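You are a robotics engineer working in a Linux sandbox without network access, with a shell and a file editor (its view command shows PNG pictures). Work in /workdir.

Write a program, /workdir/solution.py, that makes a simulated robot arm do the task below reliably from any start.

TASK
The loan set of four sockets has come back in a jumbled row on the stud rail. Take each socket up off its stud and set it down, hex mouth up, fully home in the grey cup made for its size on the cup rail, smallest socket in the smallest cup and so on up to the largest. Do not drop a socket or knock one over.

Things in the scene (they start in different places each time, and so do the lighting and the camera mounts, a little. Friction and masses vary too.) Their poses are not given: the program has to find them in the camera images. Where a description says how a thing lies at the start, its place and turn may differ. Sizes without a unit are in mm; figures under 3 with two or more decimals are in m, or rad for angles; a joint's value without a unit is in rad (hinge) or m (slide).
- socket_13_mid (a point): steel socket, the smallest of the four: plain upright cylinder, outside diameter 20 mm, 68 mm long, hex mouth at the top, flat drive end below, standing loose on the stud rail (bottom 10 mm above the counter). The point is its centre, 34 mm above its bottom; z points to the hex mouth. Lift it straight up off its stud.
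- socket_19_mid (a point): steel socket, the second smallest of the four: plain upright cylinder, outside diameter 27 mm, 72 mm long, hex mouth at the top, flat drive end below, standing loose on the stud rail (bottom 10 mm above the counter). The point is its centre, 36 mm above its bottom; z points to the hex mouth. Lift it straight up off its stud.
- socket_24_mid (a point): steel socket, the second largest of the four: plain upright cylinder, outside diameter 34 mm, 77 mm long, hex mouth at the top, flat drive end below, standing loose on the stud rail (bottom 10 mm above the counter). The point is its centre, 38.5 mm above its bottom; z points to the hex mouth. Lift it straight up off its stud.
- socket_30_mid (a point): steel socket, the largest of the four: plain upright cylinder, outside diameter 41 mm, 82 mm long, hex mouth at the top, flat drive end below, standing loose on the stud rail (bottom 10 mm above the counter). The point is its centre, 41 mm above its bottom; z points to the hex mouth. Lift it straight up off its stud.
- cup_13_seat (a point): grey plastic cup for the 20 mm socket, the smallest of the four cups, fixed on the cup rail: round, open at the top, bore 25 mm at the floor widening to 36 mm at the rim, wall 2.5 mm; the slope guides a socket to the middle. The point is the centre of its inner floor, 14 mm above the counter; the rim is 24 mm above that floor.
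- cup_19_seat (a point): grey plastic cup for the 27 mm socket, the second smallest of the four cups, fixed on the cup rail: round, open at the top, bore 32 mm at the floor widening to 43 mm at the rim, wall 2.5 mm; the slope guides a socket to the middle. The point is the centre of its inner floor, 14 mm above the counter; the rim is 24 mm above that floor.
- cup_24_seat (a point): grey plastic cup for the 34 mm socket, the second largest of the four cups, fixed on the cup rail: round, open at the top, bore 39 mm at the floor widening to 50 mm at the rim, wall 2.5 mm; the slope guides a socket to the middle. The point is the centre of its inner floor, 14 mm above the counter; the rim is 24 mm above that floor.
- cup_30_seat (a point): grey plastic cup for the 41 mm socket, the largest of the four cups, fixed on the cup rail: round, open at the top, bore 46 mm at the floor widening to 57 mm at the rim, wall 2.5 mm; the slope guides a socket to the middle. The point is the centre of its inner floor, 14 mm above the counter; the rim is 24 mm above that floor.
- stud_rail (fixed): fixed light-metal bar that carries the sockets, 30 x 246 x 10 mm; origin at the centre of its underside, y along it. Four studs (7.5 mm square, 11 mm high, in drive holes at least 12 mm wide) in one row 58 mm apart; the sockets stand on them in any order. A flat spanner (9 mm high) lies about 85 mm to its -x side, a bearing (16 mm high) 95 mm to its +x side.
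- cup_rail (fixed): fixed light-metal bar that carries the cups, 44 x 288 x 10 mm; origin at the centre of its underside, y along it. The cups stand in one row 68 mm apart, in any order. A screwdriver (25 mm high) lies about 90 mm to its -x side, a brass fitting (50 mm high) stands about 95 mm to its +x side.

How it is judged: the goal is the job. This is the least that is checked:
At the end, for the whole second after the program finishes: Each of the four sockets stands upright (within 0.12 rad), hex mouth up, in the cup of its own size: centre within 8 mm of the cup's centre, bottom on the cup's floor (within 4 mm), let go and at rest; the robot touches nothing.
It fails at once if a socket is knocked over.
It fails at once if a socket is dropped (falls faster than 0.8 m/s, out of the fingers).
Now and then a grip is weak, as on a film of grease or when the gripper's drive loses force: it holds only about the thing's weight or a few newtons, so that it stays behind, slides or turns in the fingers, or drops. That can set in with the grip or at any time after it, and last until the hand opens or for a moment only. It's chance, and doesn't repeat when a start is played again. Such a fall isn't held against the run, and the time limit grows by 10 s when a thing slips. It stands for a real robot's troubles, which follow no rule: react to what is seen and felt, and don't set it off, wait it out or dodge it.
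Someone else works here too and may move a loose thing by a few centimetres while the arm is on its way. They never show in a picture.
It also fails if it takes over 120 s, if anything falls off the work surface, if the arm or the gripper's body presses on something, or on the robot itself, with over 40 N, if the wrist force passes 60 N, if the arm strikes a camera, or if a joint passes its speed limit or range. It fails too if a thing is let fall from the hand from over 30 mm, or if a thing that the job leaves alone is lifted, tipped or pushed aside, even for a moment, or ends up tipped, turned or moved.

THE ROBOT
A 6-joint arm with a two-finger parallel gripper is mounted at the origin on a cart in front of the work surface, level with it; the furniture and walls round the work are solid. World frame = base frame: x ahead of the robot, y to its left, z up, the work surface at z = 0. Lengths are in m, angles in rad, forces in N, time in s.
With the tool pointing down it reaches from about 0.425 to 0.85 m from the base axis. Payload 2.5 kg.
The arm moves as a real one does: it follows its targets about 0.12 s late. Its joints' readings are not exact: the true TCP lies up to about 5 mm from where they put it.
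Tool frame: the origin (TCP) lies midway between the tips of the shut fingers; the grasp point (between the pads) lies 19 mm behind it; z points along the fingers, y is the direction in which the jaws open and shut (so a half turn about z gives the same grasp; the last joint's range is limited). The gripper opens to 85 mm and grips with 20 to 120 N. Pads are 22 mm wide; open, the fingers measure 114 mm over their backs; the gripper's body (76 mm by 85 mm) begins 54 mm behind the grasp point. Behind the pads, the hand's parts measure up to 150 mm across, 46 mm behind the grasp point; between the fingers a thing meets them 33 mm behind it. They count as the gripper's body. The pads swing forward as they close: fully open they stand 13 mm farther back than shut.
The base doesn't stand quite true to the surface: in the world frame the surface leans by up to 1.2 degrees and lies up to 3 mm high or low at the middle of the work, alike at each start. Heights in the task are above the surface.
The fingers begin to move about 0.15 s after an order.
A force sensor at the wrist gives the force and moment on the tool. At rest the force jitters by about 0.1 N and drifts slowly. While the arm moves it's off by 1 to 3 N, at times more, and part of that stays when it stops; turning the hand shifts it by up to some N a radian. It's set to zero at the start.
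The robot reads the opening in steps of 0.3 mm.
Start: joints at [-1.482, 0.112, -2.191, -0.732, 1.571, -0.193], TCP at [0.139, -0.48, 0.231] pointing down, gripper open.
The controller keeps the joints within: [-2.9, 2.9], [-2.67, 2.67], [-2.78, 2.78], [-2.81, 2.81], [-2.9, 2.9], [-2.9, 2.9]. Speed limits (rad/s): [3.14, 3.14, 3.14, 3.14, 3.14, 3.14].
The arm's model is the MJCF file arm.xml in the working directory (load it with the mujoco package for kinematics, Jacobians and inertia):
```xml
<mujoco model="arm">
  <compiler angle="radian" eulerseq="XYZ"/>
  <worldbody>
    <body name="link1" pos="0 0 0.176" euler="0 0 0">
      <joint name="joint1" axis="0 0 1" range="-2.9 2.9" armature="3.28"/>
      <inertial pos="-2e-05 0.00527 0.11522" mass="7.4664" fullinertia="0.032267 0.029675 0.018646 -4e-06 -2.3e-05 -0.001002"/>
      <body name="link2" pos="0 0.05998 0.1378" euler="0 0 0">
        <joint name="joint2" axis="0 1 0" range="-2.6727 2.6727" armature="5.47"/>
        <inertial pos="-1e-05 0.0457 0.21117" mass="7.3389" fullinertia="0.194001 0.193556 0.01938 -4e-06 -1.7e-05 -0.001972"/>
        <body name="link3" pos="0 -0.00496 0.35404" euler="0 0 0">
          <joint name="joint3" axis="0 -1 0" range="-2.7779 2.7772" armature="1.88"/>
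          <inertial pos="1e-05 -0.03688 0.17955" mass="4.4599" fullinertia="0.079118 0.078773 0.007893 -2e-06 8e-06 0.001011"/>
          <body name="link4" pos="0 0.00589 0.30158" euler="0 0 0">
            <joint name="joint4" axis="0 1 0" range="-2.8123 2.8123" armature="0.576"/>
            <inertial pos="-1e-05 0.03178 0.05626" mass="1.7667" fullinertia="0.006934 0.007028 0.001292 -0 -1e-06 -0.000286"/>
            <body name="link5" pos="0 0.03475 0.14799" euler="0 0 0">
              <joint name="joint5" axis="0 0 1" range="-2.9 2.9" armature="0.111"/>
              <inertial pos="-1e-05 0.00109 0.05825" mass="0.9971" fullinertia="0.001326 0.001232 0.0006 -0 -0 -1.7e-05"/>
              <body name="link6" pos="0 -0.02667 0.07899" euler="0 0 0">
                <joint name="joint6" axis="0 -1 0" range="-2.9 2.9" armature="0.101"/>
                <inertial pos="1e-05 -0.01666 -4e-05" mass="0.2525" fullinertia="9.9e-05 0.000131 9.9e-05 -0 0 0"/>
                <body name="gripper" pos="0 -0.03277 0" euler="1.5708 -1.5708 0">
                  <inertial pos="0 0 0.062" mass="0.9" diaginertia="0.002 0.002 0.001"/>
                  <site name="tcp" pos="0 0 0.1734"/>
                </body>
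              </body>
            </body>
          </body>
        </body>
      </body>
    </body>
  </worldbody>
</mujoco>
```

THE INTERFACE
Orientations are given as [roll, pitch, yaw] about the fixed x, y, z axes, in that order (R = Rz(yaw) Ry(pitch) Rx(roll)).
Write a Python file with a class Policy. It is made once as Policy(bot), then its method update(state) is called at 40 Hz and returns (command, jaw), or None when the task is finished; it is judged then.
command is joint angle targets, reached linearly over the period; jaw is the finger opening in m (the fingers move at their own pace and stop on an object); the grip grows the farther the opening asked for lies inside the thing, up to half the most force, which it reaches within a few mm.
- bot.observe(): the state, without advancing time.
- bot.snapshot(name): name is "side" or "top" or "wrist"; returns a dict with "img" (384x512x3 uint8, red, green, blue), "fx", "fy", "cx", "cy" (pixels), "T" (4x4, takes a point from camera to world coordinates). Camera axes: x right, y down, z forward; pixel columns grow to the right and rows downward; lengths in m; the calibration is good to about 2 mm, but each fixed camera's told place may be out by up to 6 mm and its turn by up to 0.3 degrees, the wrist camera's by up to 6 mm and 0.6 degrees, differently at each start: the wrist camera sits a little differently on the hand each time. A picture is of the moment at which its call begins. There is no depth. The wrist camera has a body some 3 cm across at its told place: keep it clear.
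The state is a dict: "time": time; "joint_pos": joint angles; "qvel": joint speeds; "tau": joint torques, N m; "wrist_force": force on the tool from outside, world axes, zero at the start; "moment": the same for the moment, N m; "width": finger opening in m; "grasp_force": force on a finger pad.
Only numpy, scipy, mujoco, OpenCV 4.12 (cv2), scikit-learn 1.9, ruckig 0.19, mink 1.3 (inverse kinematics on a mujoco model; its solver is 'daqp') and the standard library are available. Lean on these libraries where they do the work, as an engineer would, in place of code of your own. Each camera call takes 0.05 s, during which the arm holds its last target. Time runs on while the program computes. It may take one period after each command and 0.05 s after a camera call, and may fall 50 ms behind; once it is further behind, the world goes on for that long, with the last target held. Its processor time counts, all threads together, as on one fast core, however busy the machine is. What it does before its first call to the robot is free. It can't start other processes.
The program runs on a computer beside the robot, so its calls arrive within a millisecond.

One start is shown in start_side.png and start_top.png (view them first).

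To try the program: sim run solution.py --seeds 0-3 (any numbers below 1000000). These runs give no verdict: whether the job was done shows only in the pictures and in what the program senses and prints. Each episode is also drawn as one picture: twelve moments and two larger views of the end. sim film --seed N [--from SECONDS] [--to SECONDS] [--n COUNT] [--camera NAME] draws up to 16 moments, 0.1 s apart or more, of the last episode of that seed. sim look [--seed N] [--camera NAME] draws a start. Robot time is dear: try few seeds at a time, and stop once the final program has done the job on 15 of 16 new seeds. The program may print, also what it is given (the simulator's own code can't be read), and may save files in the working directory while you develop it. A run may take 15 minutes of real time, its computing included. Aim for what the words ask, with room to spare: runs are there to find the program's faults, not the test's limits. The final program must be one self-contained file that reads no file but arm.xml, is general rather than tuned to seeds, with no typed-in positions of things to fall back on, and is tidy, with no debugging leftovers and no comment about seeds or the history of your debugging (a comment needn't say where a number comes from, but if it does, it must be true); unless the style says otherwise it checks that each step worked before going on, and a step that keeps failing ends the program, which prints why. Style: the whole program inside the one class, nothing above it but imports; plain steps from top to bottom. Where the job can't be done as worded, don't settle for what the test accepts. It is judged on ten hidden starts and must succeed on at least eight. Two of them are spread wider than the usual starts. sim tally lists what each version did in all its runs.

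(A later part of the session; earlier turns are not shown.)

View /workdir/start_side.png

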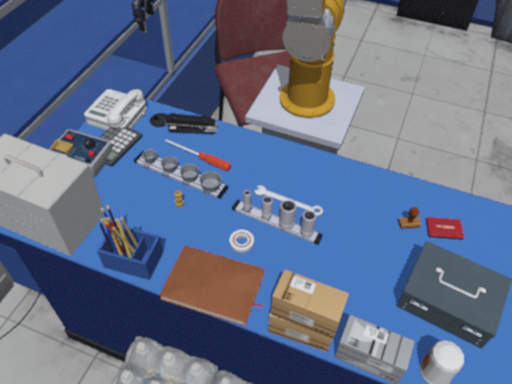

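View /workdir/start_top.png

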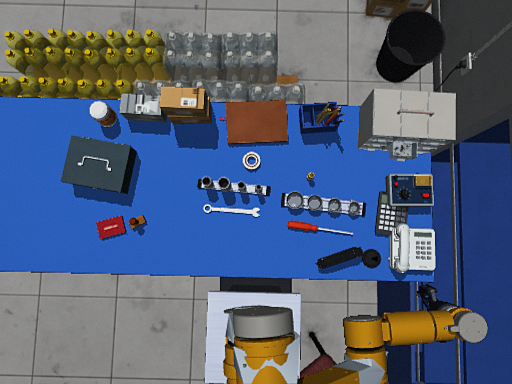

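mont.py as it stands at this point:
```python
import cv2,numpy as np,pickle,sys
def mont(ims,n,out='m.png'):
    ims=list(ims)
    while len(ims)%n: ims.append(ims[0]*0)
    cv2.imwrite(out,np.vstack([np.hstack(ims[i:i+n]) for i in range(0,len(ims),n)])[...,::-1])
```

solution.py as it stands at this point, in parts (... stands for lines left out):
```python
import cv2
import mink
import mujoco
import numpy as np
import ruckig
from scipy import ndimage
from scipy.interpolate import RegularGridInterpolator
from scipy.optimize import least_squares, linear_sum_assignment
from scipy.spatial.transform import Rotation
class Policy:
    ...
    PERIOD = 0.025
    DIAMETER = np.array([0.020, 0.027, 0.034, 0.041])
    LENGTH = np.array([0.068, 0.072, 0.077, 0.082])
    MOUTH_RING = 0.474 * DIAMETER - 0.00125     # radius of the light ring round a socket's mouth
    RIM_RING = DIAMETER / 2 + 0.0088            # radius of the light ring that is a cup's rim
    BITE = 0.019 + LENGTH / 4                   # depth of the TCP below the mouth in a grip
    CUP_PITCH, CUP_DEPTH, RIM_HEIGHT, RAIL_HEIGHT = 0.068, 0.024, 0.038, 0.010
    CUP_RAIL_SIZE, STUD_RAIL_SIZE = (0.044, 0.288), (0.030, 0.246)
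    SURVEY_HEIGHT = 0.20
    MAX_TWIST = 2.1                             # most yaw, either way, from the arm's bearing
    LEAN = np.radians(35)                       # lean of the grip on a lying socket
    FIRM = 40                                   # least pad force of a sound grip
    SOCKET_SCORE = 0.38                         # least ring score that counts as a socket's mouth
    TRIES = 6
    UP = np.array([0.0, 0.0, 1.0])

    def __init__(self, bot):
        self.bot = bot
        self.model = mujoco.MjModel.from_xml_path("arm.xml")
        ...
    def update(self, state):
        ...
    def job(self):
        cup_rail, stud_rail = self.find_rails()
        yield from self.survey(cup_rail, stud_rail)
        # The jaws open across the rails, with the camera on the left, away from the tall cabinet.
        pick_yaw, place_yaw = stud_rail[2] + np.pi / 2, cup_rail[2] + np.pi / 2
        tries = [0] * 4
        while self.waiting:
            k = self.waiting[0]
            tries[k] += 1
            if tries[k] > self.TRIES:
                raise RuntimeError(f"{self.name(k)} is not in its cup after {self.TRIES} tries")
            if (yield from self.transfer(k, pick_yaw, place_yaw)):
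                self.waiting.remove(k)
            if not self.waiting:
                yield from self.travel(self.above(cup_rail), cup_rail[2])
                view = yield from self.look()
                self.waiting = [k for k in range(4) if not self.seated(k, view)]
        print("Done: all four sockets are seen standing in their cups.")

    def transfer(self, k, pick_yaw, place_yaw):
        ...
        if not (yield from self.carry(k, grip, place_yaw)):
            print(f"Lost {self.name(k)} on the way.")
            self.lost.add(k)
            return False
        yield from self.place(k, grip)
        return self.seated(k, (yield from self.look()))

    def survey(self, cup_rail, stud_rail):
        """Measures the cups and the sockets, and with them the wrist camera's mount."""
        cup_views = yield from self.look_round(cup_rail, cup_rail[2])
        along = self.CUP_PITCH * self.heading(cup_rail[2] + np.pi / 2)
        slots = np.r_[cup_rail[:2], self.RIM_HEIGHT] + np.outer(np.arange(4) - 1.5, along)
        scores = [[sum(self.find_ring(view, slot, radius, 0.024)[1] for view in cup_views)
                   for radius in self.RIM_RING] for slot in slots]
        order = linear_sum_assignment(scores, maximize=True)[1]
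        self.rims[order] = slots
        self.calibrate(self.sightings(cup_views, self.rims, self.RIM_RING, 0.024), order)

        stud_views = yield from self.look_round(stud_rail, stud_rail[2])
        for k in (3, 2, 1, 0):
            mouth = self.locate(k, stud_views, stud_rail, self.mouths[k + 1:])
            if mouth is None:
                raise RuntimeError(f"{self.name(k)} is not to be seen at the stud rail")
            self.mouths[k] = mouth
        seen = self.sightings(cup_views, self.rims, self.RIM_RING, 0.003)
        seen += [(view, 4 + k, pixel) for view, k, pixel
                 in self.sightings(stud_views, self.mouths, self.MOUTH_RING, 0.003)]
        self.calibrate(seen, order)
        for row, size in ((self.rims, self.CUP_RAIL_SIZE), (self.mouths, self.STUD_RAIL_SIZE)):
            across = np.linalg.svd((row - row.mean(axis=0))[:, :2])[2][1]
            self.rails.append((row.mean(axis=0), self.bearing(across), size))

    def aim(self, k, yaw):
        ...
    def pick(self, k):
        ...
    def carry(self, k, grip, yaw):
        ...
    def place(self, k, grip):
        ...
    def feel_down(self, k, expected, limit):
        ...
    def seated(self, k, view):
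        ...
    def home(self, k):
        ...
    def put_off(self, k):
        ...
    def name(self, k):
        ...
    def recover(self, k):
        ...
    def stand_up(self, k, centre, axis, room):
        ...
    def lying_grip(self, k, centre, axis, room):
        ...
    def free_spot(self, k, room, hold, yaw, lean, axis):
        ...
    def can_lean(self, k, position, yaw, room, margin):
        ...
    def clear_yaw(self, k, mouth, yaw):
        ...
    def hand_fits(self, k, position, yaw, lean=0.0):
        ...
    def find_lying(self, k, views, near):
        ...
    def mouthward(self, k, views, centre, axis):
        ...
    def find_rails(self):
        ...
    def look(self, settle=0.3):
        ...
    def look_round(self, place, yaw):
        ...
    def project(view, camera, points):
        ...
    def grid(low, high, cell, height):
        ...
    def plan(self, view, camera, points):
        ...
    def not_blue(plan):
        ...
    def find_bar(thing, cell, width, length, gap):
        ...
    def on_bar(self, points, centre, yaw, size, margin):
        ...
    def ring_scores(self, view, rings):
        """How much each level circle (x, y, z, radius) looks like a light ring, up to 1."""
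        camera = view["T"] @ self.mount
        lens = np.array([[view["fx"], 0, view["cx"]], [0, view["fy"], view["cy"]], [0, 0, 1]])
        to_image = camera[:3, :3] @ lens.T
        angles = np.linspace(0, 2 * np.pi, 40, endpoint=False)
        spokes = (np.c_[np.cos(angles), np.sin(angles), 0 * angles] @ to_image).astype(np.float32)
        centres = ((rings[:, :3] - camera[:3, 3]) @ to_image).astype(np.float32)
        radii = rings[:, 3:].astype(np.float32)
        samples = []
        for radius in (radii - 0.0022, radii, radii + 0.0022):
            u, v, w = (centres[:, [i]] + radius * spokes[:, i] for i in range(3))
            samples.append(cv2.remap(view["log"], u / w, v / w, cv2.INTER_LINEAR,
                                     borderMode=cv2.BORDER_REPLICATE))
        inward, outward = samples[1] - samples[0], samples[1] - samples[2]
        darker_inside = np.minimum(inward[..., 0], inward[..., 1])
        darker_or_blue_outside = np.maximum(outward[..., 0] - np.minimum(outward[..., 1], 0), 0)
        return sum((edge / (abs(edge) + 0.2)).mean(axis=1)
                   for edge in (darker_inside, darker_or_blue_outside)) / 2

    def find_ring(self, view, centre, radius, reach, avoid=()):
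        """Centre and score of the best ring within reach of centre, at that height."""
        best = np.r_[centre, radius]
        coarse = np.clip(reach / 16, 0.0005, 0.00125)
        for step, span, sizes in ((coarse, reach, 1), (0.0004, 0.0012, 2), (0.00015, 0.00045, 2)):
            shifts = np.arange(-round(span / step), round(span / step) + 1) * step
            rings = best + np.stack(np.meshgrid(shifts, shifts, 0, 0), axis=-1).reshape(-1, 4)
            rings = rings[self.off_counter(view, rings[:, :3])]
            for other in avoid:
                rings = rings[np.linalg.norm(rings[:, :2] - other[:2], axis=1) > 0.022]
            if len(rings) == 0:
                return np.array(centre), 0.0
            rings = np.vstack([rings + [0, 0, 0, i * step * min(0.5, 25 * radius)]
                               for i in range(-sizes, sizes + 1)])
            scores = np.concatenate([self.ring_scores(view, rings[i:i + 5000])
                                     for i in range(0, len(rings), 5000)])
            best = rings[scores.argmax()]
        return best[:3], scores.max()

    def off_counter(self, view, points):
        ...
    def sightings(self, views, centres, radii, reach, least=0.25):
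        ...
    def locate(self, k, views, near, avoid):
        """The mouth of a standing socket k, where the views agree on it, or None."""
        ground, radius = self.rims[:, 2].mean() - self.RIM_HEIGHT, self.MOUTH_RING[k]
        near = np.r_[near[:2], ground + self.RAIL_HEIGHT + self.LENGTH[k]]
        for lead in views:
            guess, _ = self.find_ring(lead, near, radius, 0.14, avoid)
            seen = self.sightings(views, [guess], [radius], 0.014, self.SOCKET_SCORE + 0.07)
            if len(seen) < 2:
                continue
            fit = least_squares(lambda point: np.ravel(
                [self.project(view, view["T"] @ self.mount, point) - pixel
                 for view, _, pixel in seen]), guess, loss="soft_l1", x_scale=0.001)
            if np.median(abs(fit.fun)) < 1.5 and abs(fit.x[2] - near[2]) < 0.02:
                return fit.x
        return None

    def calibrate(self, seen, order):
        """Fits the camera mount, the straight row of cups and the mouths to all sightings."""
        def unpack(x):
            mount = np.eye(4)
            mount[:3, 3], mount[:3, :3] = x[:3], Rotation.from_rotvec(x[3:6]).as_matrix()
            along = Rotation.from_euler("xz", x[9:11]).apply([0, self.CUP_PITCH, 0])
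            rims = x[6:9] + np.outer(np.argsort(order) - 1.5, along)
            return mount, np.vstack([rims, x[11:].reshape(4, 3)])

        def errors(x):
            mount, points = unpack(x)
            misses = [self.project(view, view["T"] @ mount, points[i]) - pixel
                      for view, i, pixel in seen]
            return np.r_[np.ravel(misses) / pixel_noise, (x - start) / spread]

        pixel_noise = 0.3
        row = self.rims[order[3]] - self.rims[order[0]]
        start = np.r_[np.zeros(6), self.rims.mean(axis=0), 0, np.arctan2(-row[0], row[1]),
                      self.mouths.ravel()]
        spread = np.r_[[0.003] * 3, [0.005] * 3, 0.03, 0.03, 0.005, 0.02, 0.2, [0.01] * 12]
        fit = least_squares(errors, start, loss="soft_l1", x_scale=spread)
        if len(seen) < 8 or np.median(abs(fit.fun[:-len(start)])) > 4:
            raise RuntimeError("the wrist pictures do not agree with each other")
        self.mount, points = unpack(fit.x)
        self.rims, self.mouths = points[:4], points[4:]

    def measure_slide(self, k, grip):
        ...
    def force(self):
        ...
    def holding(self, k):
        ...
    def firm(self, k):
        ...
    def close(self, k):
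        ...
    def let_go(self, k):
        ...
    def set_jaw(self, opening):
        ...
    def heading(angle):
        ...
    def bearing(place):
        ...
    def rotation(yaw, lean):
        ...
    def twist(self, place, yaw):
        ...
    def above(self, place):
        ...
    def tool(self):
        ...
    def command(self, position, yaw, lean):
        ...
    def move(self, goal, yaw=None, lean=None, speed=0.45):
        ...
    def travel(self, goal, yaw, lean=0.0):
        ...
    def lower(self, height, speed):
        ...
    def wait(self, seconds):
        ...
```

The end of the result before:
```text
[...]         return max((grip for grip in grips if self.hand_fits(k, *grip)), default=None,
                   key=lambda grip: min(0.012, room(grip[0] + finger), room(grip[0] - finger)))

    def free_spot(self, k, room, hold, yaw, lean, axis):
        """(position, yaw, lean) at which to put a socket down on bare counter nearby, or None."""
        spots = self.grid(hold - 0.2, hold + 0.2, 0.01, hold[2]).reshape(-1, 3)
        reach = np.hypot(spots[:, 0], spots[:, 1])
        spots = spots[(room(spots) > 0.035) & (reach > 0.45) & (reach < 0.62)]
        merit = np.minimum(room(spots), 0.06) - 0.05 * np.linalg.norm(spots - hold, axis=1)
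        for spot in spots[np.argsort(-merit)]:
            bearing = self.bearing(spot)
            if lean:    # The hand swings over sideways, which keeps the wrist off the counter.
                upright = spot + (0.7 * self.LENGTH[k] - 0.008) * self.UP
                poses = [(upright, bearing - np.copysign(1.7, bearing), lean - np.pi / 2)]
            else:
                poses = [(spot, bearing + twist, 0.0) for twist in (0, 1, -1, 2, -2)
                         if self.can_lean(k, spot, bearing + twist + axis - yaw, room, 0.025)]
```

```bash
cd /workdir; cat > sl.txt <<'E'
_Q=Policy
class Policy(_Q):
    used=()
    def feel_down(s,k,e,l):
        n={3:4,2:5,1:6,0:10}[k]*(k not in s.used); s.used+=(k,)
        for i,_ in enumerate(super().feel_down(k,e,l)):
            s.jaw=s.DIAMETER[k]+(0.001 if i<n else -0.01)
            yield
E
cat solution.py wrap.txt off.txt > inj2.py; cat solution.py wrap.txt sl.txt > inj3.py; sim run inj2.py --seeds 15; sim run inj3.py --seeds 16
```

```text
seed 15: ran (73.52 s, 1.72 s of it while the program computed)
  peaks (forces smoothed over 0.04 s; joint_speed as a share of its limit): {'wrist_N': 16.36, 'joint_speed': 0.64}
  printed:
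      down 3 dz -0.6 dxy [3.27 0.03] t 23.6
      seat 3 [-3.13  0.77] 0.65
      down 2 dz 22.9 dxy [0. 0.] t 35.1
      down 2 dz 23.1 dxy [0. 0.] t 37.7
      down 2 dz -0.7 dxy [0. 0.] t 41.7
      seat 2 [0.62 4.  ] 0.65
      down 1 dz 23.1 dxy [0. 0.] t 52.1
      down 1 dz -0.6 dxy [0. 0.] t 56.0
      seat 1 [ 0.25 -2.5 ] 0.69
      down 0 dz -1.0 dxy [ 0.61 -2.46] t 68.6
      seat 0 [-2.5  3.6] 0.56
      seat 0 [-2.25  2.25] 0.67
      seat 1 [ 0.48 -2.35] 0.72
      seat 2 [0.87 3.28] 0.61
      seat 3 [-3.28  0.37] 0.64
    Done: all four sockets are seen standing in their cups.
    d/log_1799219164786.pkl
seed 15 drawn, picture: /workdir/pics/film_32_15.png
1 run
seed 16: ran (66.66 s, 1.26 s of it while the program computed)
  peaks (forces smoothed over 0.04 s; joint_speed as a share of its limit): {'wrist_N': 5.05, 'joint_speed': 0.64}
  printed:
      down 3 dz 57.0 dxy [0. 0.] t 19.6
      slide 3 0.01975 [  0.59  -0.07 -39.15] t 19.9333
      seat 3 [-0.48  1.25] 0.55
      down 2 dz 54.0 dxy [0. 0.] t 29.3
      slide 2 0.019125 [  0.61  -0.14 -37.89] t 29.5833
      seat 2 [ 0.77 -0.47] 0.51
      down 1 dz 52.0 dxy [0. 0.] t 38.2
      slide 1 0.0185 [  0.38   0.02 -36.7 ] t 38.4583
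      seat 1 [ 1.02 -0.25] 0.54
    The grip on the 20 mm socket did not hold.
    The grip on the 20 mm socket did not hold.
    The grip on the 20 mm socket did not hold.
      down 0 dz 49.3 dxy [0. 0.] t 61.5
      slide 0 0.018000000000000002 [  0.42  -0.04 -35.77] t 61.7833
      seat 0 [ 1.62 -1.4 ] 0.53
      seat 0 [ 1.62 -1.25] 0.69
      seat 1 [ 1.25 -0.77] 0.64
      seat 2 [ 1.1 -1. ] 0.69
      seat 3 [-0.15  1.1 ] 0.64
    Done: all four sockets are seen standing in their cups.
    WEAK at 19.48 after 3.97 z 123 [61.75  0.    0.    0.    0.    0.    0.    0.    0.    0.  ]
    WEAK at 29.11 after 3.95 z 117 [60.22  0.    0.    0.    0.    0.    0.    0.    0.    0.  ]
    WEAK at 37.96 after 3.73 z 113 [59.04  0.    0.    0.    0.    0.    0.    0.    0.    0.  ]
    WEAK at 44.06 after 0.23 z 42 [58.97 16.59 15.71 15.7   0.    0.    0.    0.    0.    0.  ]
    WEAK at 48.36 after 0.23 z 42 [58.96  5.34  4.37  4.34  0.    0.    0.    0.    0.    0.  ]
    WEAK at 52.66 after 0.22 z 42 [58.94 12.91 12.07 12.05  0.    0.    0.    0.    0.    0.  ]
    d/log_1799219282730.pkl
seed 16 drawn, picture: /workdir/pics/film_33_16.png
1 run
```

```bash
cd /workdir; sed -i 's/    TRIES = 6/    TRIES = 10/' solution.py; sim run solution.py --seeds 100-107
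```

```text
seed 100: ran (65.15 s, 1.38 s of it while the program computed)
  peaks (forces smoothed over 0.04 s; joint_speed as a share of its limit): {'wrist_N': 5.38, 'joint_speed': 0.65}
  printed:
    Done: all four sockets are seen standing in their cups.
seed 101: ran (64.12 s, 1.39 s of it while the program computed)
  peaks (forces smoothed over 0.04 s; joint_speed as a share of its limit): {'wrist_N': 5.84, 'joint_speed': 0.64}
  printed:
    Done: all four sockets are seen standing in their cups.
seed 102: ran (63.82 s, 1.34 s of it while the program computed)
  peaks (forces smoothed over 0.04 s; joint_speed as a share of its limit): {'wrist_N': 6.07, 'joint_speed': 0.64}
  printed:
    Done: all four sockets are seen standing in their cups.
seed 103: ran (62.37 s, 1.24 s of it while the program computed)
  peaks (forces smoothed over 0.04 s; joint_speed as a share of its limit): {'wrist_N': 5.32, 'joint_speed': 0.64}
  printed:
    Done: all four sockets are seen standing in their cups.
seed 104: ran (13.69 s, 1.44 s of it while the program computed)
  peaks (forces smoothed over 0.04 s; joint_speed as a share of its limit): {'wrist_N': 1.49, 'joint_speed': 0.64}
  printed:
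    Stopped: the 20 mm socket is not to be seen at the stud rail.
seed 105: ran (61.47 s, 1.37 s of it while the program computed)
  peaks (forces smoothed over 0.04 s; joint_speed as a share of its limit): {'wrist_N': 5.42, 'joint_speed': 0.64}
  printed:
    Done: all four sockets are seen standing in their cups.
seed 106: ran (63.33 s, 1.27 s of it while the program computed)
  peaks (forces smoothed over 0.04 s; joint_speed as a share of its limit): {'wrist_N': 5.43, 'joint_speed': 0.64}
  printed:
    Done: all four sockets are seen standing in their cups.
seed 107: ran (66.51 s, 1.31 s of it while the program computed)
  peaks (forces smoothed over 0.04 s; joint_speed as a share of its limit): {'wrist_N': 5.76, 'joint_speed': 0.64}
  printed:
    Done: all four sockets are seen standing in their cups.
seed 100 drawn, picture: /workdir/pics/film_41_100.png
seed 101 drawn, picture: /workdir/pics/film_41_101.png
seed 102 drawn, picture: /workdir/pics/film_41_102.png
seed 103 drawn, picture: /workdir/pics/film_41_103.png
seed 104 drawn, picture: /workdir/pics/film_41_104.png
seed 105 drawn, picture: /workdir/pics/film_41_105.png
seed 106 drawn, picture: /workdir/pics/film_41_106.png
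seed 107 drawn, picture: /workdir/pics/film_41_107.png
8 run
```

```bash
cd /workdir; cat solution.py wrap.txt > dev.py; sim run dev.py --seeds 104 | tee o.txt; cat > loc.py <<'E'
from solution import *
import pickle,glob,sys
from mont import mont
np.set_printoptions(precision=2,suppress=True,linewidth=170)
class B:
    def observe(s): return dict(joint_pos=[-1.482, 0.112, -2.191, -0.732, 1.571, -0.193])
p=Policy(B()); X=pickle.load(open(sys.argv[1],'rb')); p.mount,p.rims,p.mouths=X[2:5]; V=X[0][4:7]
print(p.mouths*1e3,p.rims*1e3,p.mount)
o=[]
for v in V:
    v['log']=np.log(np.ascontiguousarray(cv2.GaussianBlur(v['img'].astype(np.float32),(0,0),.6)[...,::2])+15)
for v in V:
    g,s=p.find_ring(v,np.r_[p.mouths[1:,:2].mean(0),p.rims[:,2].mean()-.028+.068],p.MOUTH_RING[0],.14,p.mouths[1:]); print(g*1e3,s,[(p.find_ring(w,g,p.MOUTH_RING[0],.014)) for w in V])
    im=v['img'].copy(); cv2.circle(im,tuple(p.project(v,v['T']@p.mount,g).astype(int)),2,(255,0,0),-1); o.append(cv2.resize(im,None,fx=1.5,fy=1.5,interpolation=cv2.INTER_CUBIC))
mont(o,2)
E
python loc.py $(grep -o 'd/log.*pkl' o.txt)
```

View /workdir/m.png

```text
seed 104: ran (13.57 s, 1.32 s of it while the program computed)
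  peaks (forces smoothed over 0.04 s; joint_speed as a share of its limit): {'wrist_N': 1.49, 'joint_speed': 0.64}
  printed:
    Stopped: the 20 mm socket is not to be seen at the stud rail.
    d/log_1799219603797.pkl
seed 104 drawn, picture: /workdir/pics/film_42_104.png
1 run
[[   0.      0.      0.  ]
 [ 481.92 -290.25   79.78]
 [ 483.85 -231.87   85.95]
 [ 488.08 -116.08   91.02]] [[557.21 172.29  38.46]
 [560.35 240.22  38.48]
 [554.07 104.36  38.44]
 [550.93  36.43  38.41]] [[ 1.  0. -0.  0.]
 [-0.  1. -0. -0.]
 [ 0.  0.  1. -0.]
 [ 0.  0.  0.  1.]]
[ 486.97 -174.38   78.45] 0.41106313 [(array([ 0.49, -0.17,  0.08]), np.float32(0.41031837)), (array([ 0.49, -0.17,  0.08]), np.float32(0.586985)), (array([ 0.49, -0.17,  0.08]), np.float32(0.38838416))]
[ 486.57 -173.98   78.45] 0.5871217 [(array([ 0.49, -0.17,  0.08]), np.float32(0.41001898)), (array([ 0.49, -0.17,  0.08]), np.float32(0.586985)), (array([ 0.49, -0.17,  0.08]), np.float32(0.38850924))]
[ 486.02 -173.03   78.45] 0.39081937 [(array([ 0.49, -0.17,  0.08]), np.float32(0.40997243)), (array([ 0.49, -0.17,  0.08]), np.float32(0.58762795)), (array([ 0.49, -0.17,  0.08]), np.float32(0.3883723))]
```

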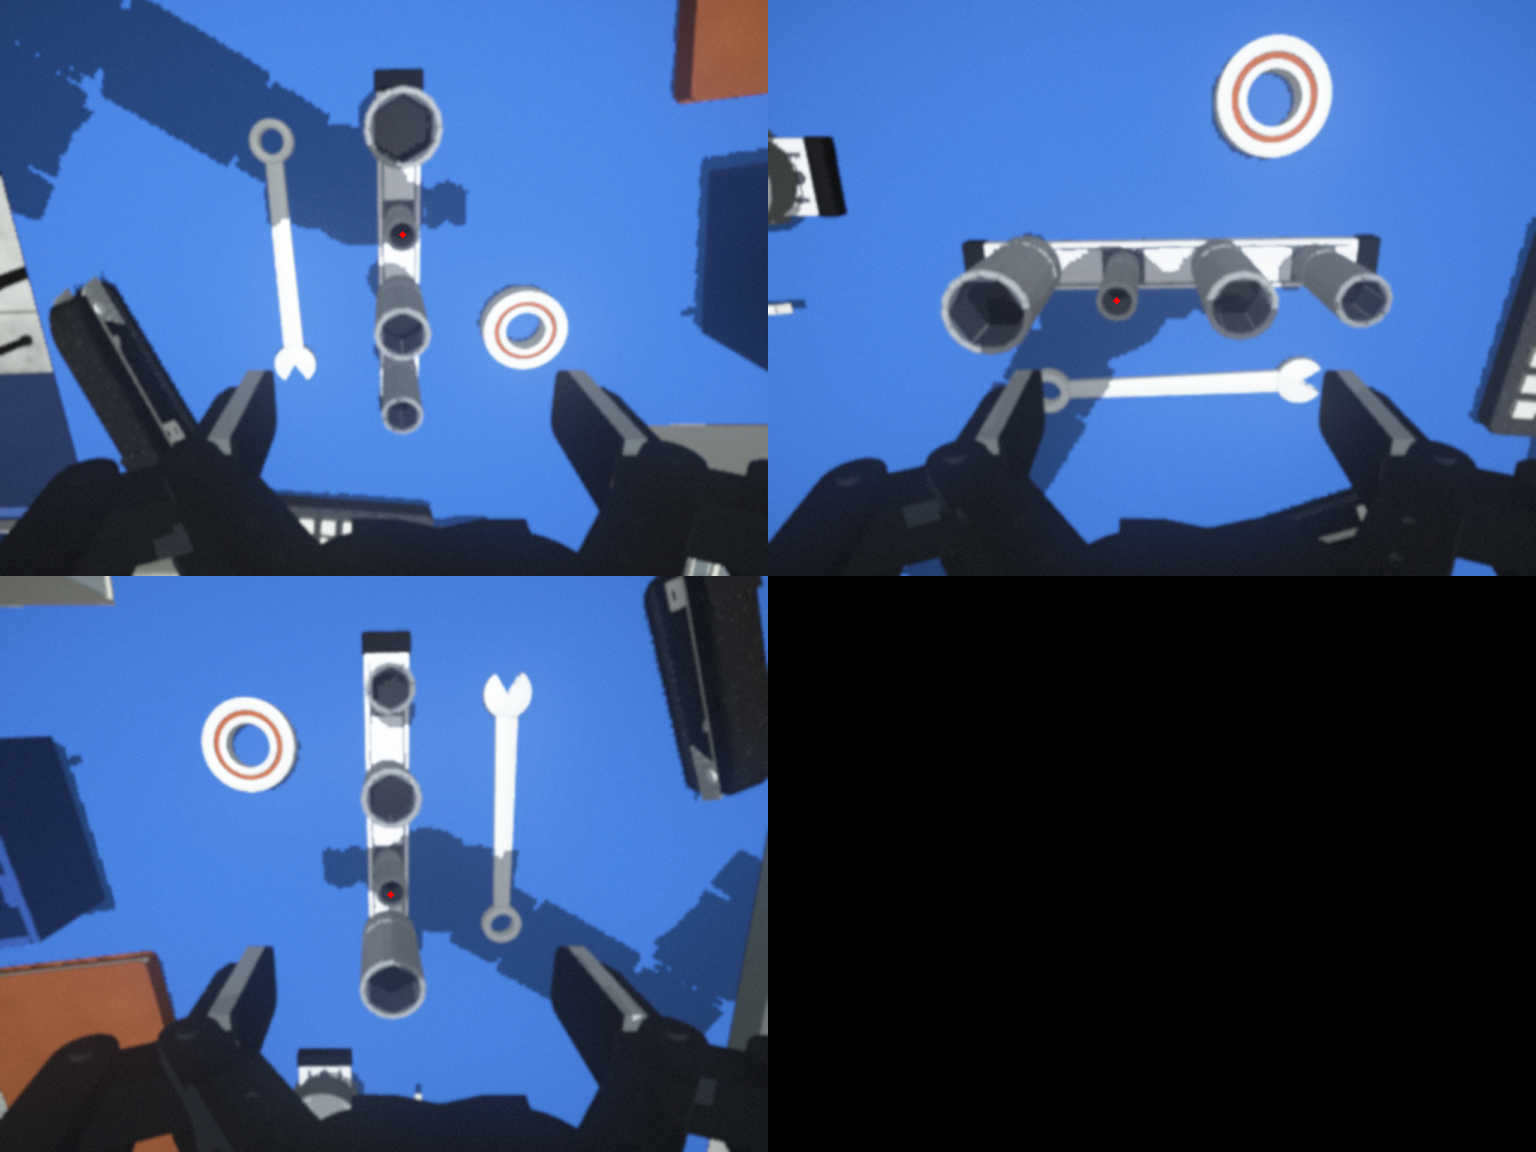

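```bash
cd /workdir; cat > sep.py <<'E'
import pickle,glob,sys,numpy as np,cv2
src=open('solution.py').read()
old=src[src.index("        return sum((edge"):src.index("    def find_ring(")]
np.set_printoptions(precision=2,suppress=True,linewidth=170)
class B:
    def observe(s): return dict(joint_pos=[-1.482, 0.112, -2.191, -0.732, 1.571, -0.193])
Xs={}
for f in sorted(glob.glob('d/log_*')):
    X=pickle.load(open(f,'rb')); key=tuple(np.round(X[0][0]['T'][:3,3],4))
    if key not in Xs or len(X[0])>len(Xs[key][0]) and not (len(X)>5 and X[5]): Xs[key]=X
for X in Xs.values():
    for v in X[0][1:]: v['log']=np.log(np.ascontiguousarray(cv2.GaussianBlur(v['img'].astype(np.float32),(0,0),.6)[...,::2])+15)
print(len(Xs))
for w in (0.5,0.7,0.85):
    ns={}; exec(src.replace(old,f"        a,b=((edge / (abs(edge) + 0.2)).mean(axis=1) for edge in (darker_inside, darker_or_blue_outside))\n        return {w}*a+{1-w}*b\n\n").replace('self.SOCKET_SCORE + 0.07','0.3'),ns)
    p=ns['Policy'](B()); T=[];H=[];F=[];G=[];FL=0
    for X in Xs.values():
        p.mount,p.rims=X[2:4]; V=X[0][4:7]; c=np.mean([v['T'][:3,3] for v in (V[0],V[2])],0); M=[]
        for k in (3,2,1,0):
            m=p.locate(k,V,c,M); M.append(m); T+=[p.find_ring(v,m,p.MOUTH_RING[k],.003)[1] for v in V]
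        for k in range(4):
            G+=[p.find_ring(v,np.r_[c[:2],M[3-k][2]],p.MOUTH_RING[k],.14,M)[1] for v in V]
            FL+=p.locate(k,V,c,M) is not None
            FL+=p.locate(k,X[0][1:4],p.rims.mean(0),[]) is not None
            for v in X[0][1:4]:
                m,s=p.find_ring(v,p.home(k),p.MOUTH_RING[k],.01); F.append(s*(np.linalg.norm(m-p.home(k))<.007))
        for v in X[0][7:]:
            p.state=v['st']; t=p.tool()[:3,3]
            for k in range(4):
                if min(abs(v['st']['width']-p.DIAMETER[k]-e) for e in (.026,.034))<.0004 and abs(t[2]-p.LENGTH[k]-.037)<.012 and (abs(v['st']['width']-p.DIAMETER[k]-.026)<.0004)==(np.hypot(*(t-p.rims[k])[:2])<.01):
                    H.append(p.find_ring(v,t-[0,0,.025],p.MOUTH_RING[k],.01)[1])
    print(w,'survey true',np.sort(T)[:8],'close true',len(H),np.sort(H)[:8],'\n   empty cup',np.sort(F)[-5:],'anywhere',np.sort(G)[-5:],'false locates',FL)
E
python sep.py
```

```text
17
0.5 survey true [0.39 0.41 0.46 0.47 0.49 0.5  0.5  0.5 ] close true 133 [0.47 0.48 0.48 0.49 0.49 0.49 0.5  0.5 ] 
   empty cup [0.32 0.32 0.32 0.38 0.39] anywhere [0.45 0.45 0.47 0.48 0.57] false locates 9
0.7 survey true [0.48 0.52 0.55 0.55 0.56 0.57 0.57 0.58] close true 133 [0.56 0.57 0.57 0.57 0.58 0.58 0.58 0.59] 
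   empty cup [0.28 0.3  0.3  0.34 0.35] anywhere [0.48 0.5  0.5  0.53 0.63] false locates 10
0.85 survey true [0.56 0.6  0.6  0.61 0.61 0.61 0.62 0.62] close true 133 [0.63 0.64 0.64 0.64 0.65 0.65 0.65 0.65] 
   empty cup [0.32 0.33 0.37 0.38 0.42] anywhere [0.54 0.55 0.55 0.58 0.68] false locates 13
```

```bash
cd /workdir; cp solution.py v2.py; python - <<'E'
s=open('solution.py').read()
def rep(a,b):
    global s
    assert s.count(a)==1,a
    s=s.replace(a,b)
rep("""        return sum((edge / (abs(edge) + 0.2)).mean(axis=1)
                   for edge in (darker_inside, darker_or_blue_outside)) / 2
""","""        inner, outer = ((edge / (abs(edge) + 0.2)).mean(axis=1)
                        for edge in (darker_inside, darker_or_blue_outside))
        return 0.7 * inner + 0.3 * outer
""")
rep("SOCKET_SCORE = 0.38","SOCKET_SCORE = 0.43")
rep("self.SOCKET_SCORE + 0.07","self.SOCKET_SCORE")
rep("""        yield from self.survey(cup_rail, stud_rail)
""","""        for shift in (0, 0.03, -0.03):
            if (yield from self.survey(cup_rail, stud_rail, np.array([0, shift, 0]))):
                break
        else:
            raise RuntimeError("three surveys did not show all cups and sockets")
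""")
rep('''    def survey(self, cup_rail, stud_rail):
        """Measures the cups and the sockets, and with them the wrist camera's mount."""
        cup_views = yield from self.look_round(cup_rail, cup_rail[2])''','''    def survey(self, cup_rail, stud_rail, shift):
        """Measures the cups, the sockets and the wrist camera's mount. True if all agree."""
        cup_views = yield from self.look_round(cup_rail + shift, cup_rail[2])''')
rep("""        self.calibrate(self.sightings(cup_views, self.rims, self.RIM_RING, 0.024), order)
""","""        if not self.calibrate(self.sightings(cup_views, self.rims, self.RIM_RING, 0.024), order):
            return False
""")
rep("self.look_round(stud_rail, stud_rail[2])","self.look_round(stud_rail + shift, stud_rail[2])")
rep("""                raise RuntimeError(f"{self.name(k)} is not to be seen at the stud rail")
""","""                print(f"Did not see {self.name(k)} at the stud rail.")
                return False
""")
rep("""        self.calibrate(seen, order)
        for row""","""        if not self.calibrate(seen, order):
            return False
        for row""")
rep("""self.bearing(across), size))
""","""self.bearing(across), size))
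        return True
""")
rep("""            raise RuntimeError("the wrist pictures do not agree with each other")
""","""            print("The wrist pictures do not agree with each other.")
            return False
""")
rep("""points[:4], points[4:]
""","""points[:4], points[4:]
        return True
""")
rep('"""Fits the camera mount, the straight row of cups and the mouths to all sightings."""','"""Fits the camera mount, the row of cups and the mouths to the sightings. True if good."""')
open('solution.py','w').write(s)
E
cat > chk.py <<'E'
import pickle,glob,numpy as np,cv2,solution,v2
np.set_printoptions(precision=2,suppress=True,linewidth=170)
Xs={}
for f in sorted(glob.glob('d/log_*')):
    X=pickle.load(open(f,'rb')); Xs[tuple(np.round(X[0][0]['T'][:3,3],4))]=X
for X in Xs.values():
    for v in X[0][1:]: v['log']=np.log(np.ascontiguousarray(cv2.GaussianBlur(v['img'].astype(np.float32),(0,0),.6)[...,::2])+15)
    class B:
        def observe(s): return X[0][0]['st']
        def snapshot(s,n): return X[0][0]
    out=[]
    for mod in (v2,solution):
        p=mod.Policy(B()); cup,stud=p.find_rails(); it=iter((X[0][1:4],X[0][4:7]))
        def lr(*a):
            return next(it); yield
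        p.look_round=lr; lsa=mod.linear_sum_assignment; mar=[]
        def spy(S,maximize):
            import itertools; t=sorted(sum(S[i][j] for i,j in enumerate(o)) for o in itertools.permutations(range(4))); mar.append(t[-1]-t[-2]); return lsa(S,maximize=True)
        mod.linear_sum_assignment=spy
        try: list(p.survey(cup,stud,*([np.zeros(3)] if mod is solution else [])))
        except RuntimeError as e: print(e)
        mod.linear_sum_assignment=lsa
        out.append((p.rims.copy(),p.mouths.copy(),mar[0]))
    FL=sum((p.locate(k,X[0][4:7],stud,p.mouths) is not None)+(p.locate(k,X[0][1:4],cup,[]) is not None) for k in range(4))
    print(len(p.rails),'margin %.2f %.2f'%(out[0][2],out[1][2]),abs(out[0][0]-out[1][0]).max(0)*1e3,abs(out[0][1]-out[1][1]).max(0)*1e3,'false',FL)
E
python chk.py
```

```text
2 margin 0.86 1.01 [0.07 0.13 0.56] [0.16 0.19 0.34] false 0
2 margin 0.72 0.77 [0.08 0.01 0.2 ] [0.16 0.23 0.66] false 0
2 margin 0.66 0.66 [0.19 0.03 0.22] [0.12 0.21 1.45] false 0
2 margin 0.60 0.91 [0.05 0.01 0.3 ] [0.07 0.08 0.26] false 1
2 margin 0.61 0.68 [0.05 0.03 0.25] [0.06 0.19 0.09] false 0
2 margin 0.69 0.87 [0.13 0.04 0.14] [0.12 0.2  0.55] false 0
2 margin 0.46 0.59 [0.07 0.06 0.09] [0.08 0.21 0.41] false 0
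2 margin 0.82 0.97 [0.08 0.04 0.06] [0.11 0.22 0.26] false 0
2 margin 0.68 0.73 [0.07 0.02 0.15] [0.07 0.35 0.85] false 1
2 margin 0.52 0.74 [0.1  0.04 0.72] [0.05 0.22 0.47] false 0
2 margin 0.86 0.93 [0.03 0.04 0.18] [0.07 0.12 0.47] false 0
2 margin 0.62 0.66 [0.07 0.03 0.39] [0.08 0.27 0.51] false 0
2 margin 0.62 0.80 [0.08 0.02 0.2 ] [0.06 0.09 0.26] false 0
2 margin 0.47 0.61 [0.17 0.2  0.13] [0.04 0.11 0.31] false 0
2 margin 0.65 0.86 [0.07 0.06 0.41] [0.12 0.14 0.47] false 0
2 margin 0.65 0.79 [0.03 0.07 0.13] [0.06 0.17 0.29] false 0
the 20 mm socket is not to be seen at the stud rail
2 margin 0.48 0.55 [0.03 0.09 0.23] [486.66 174.35  79.75] false 0
```

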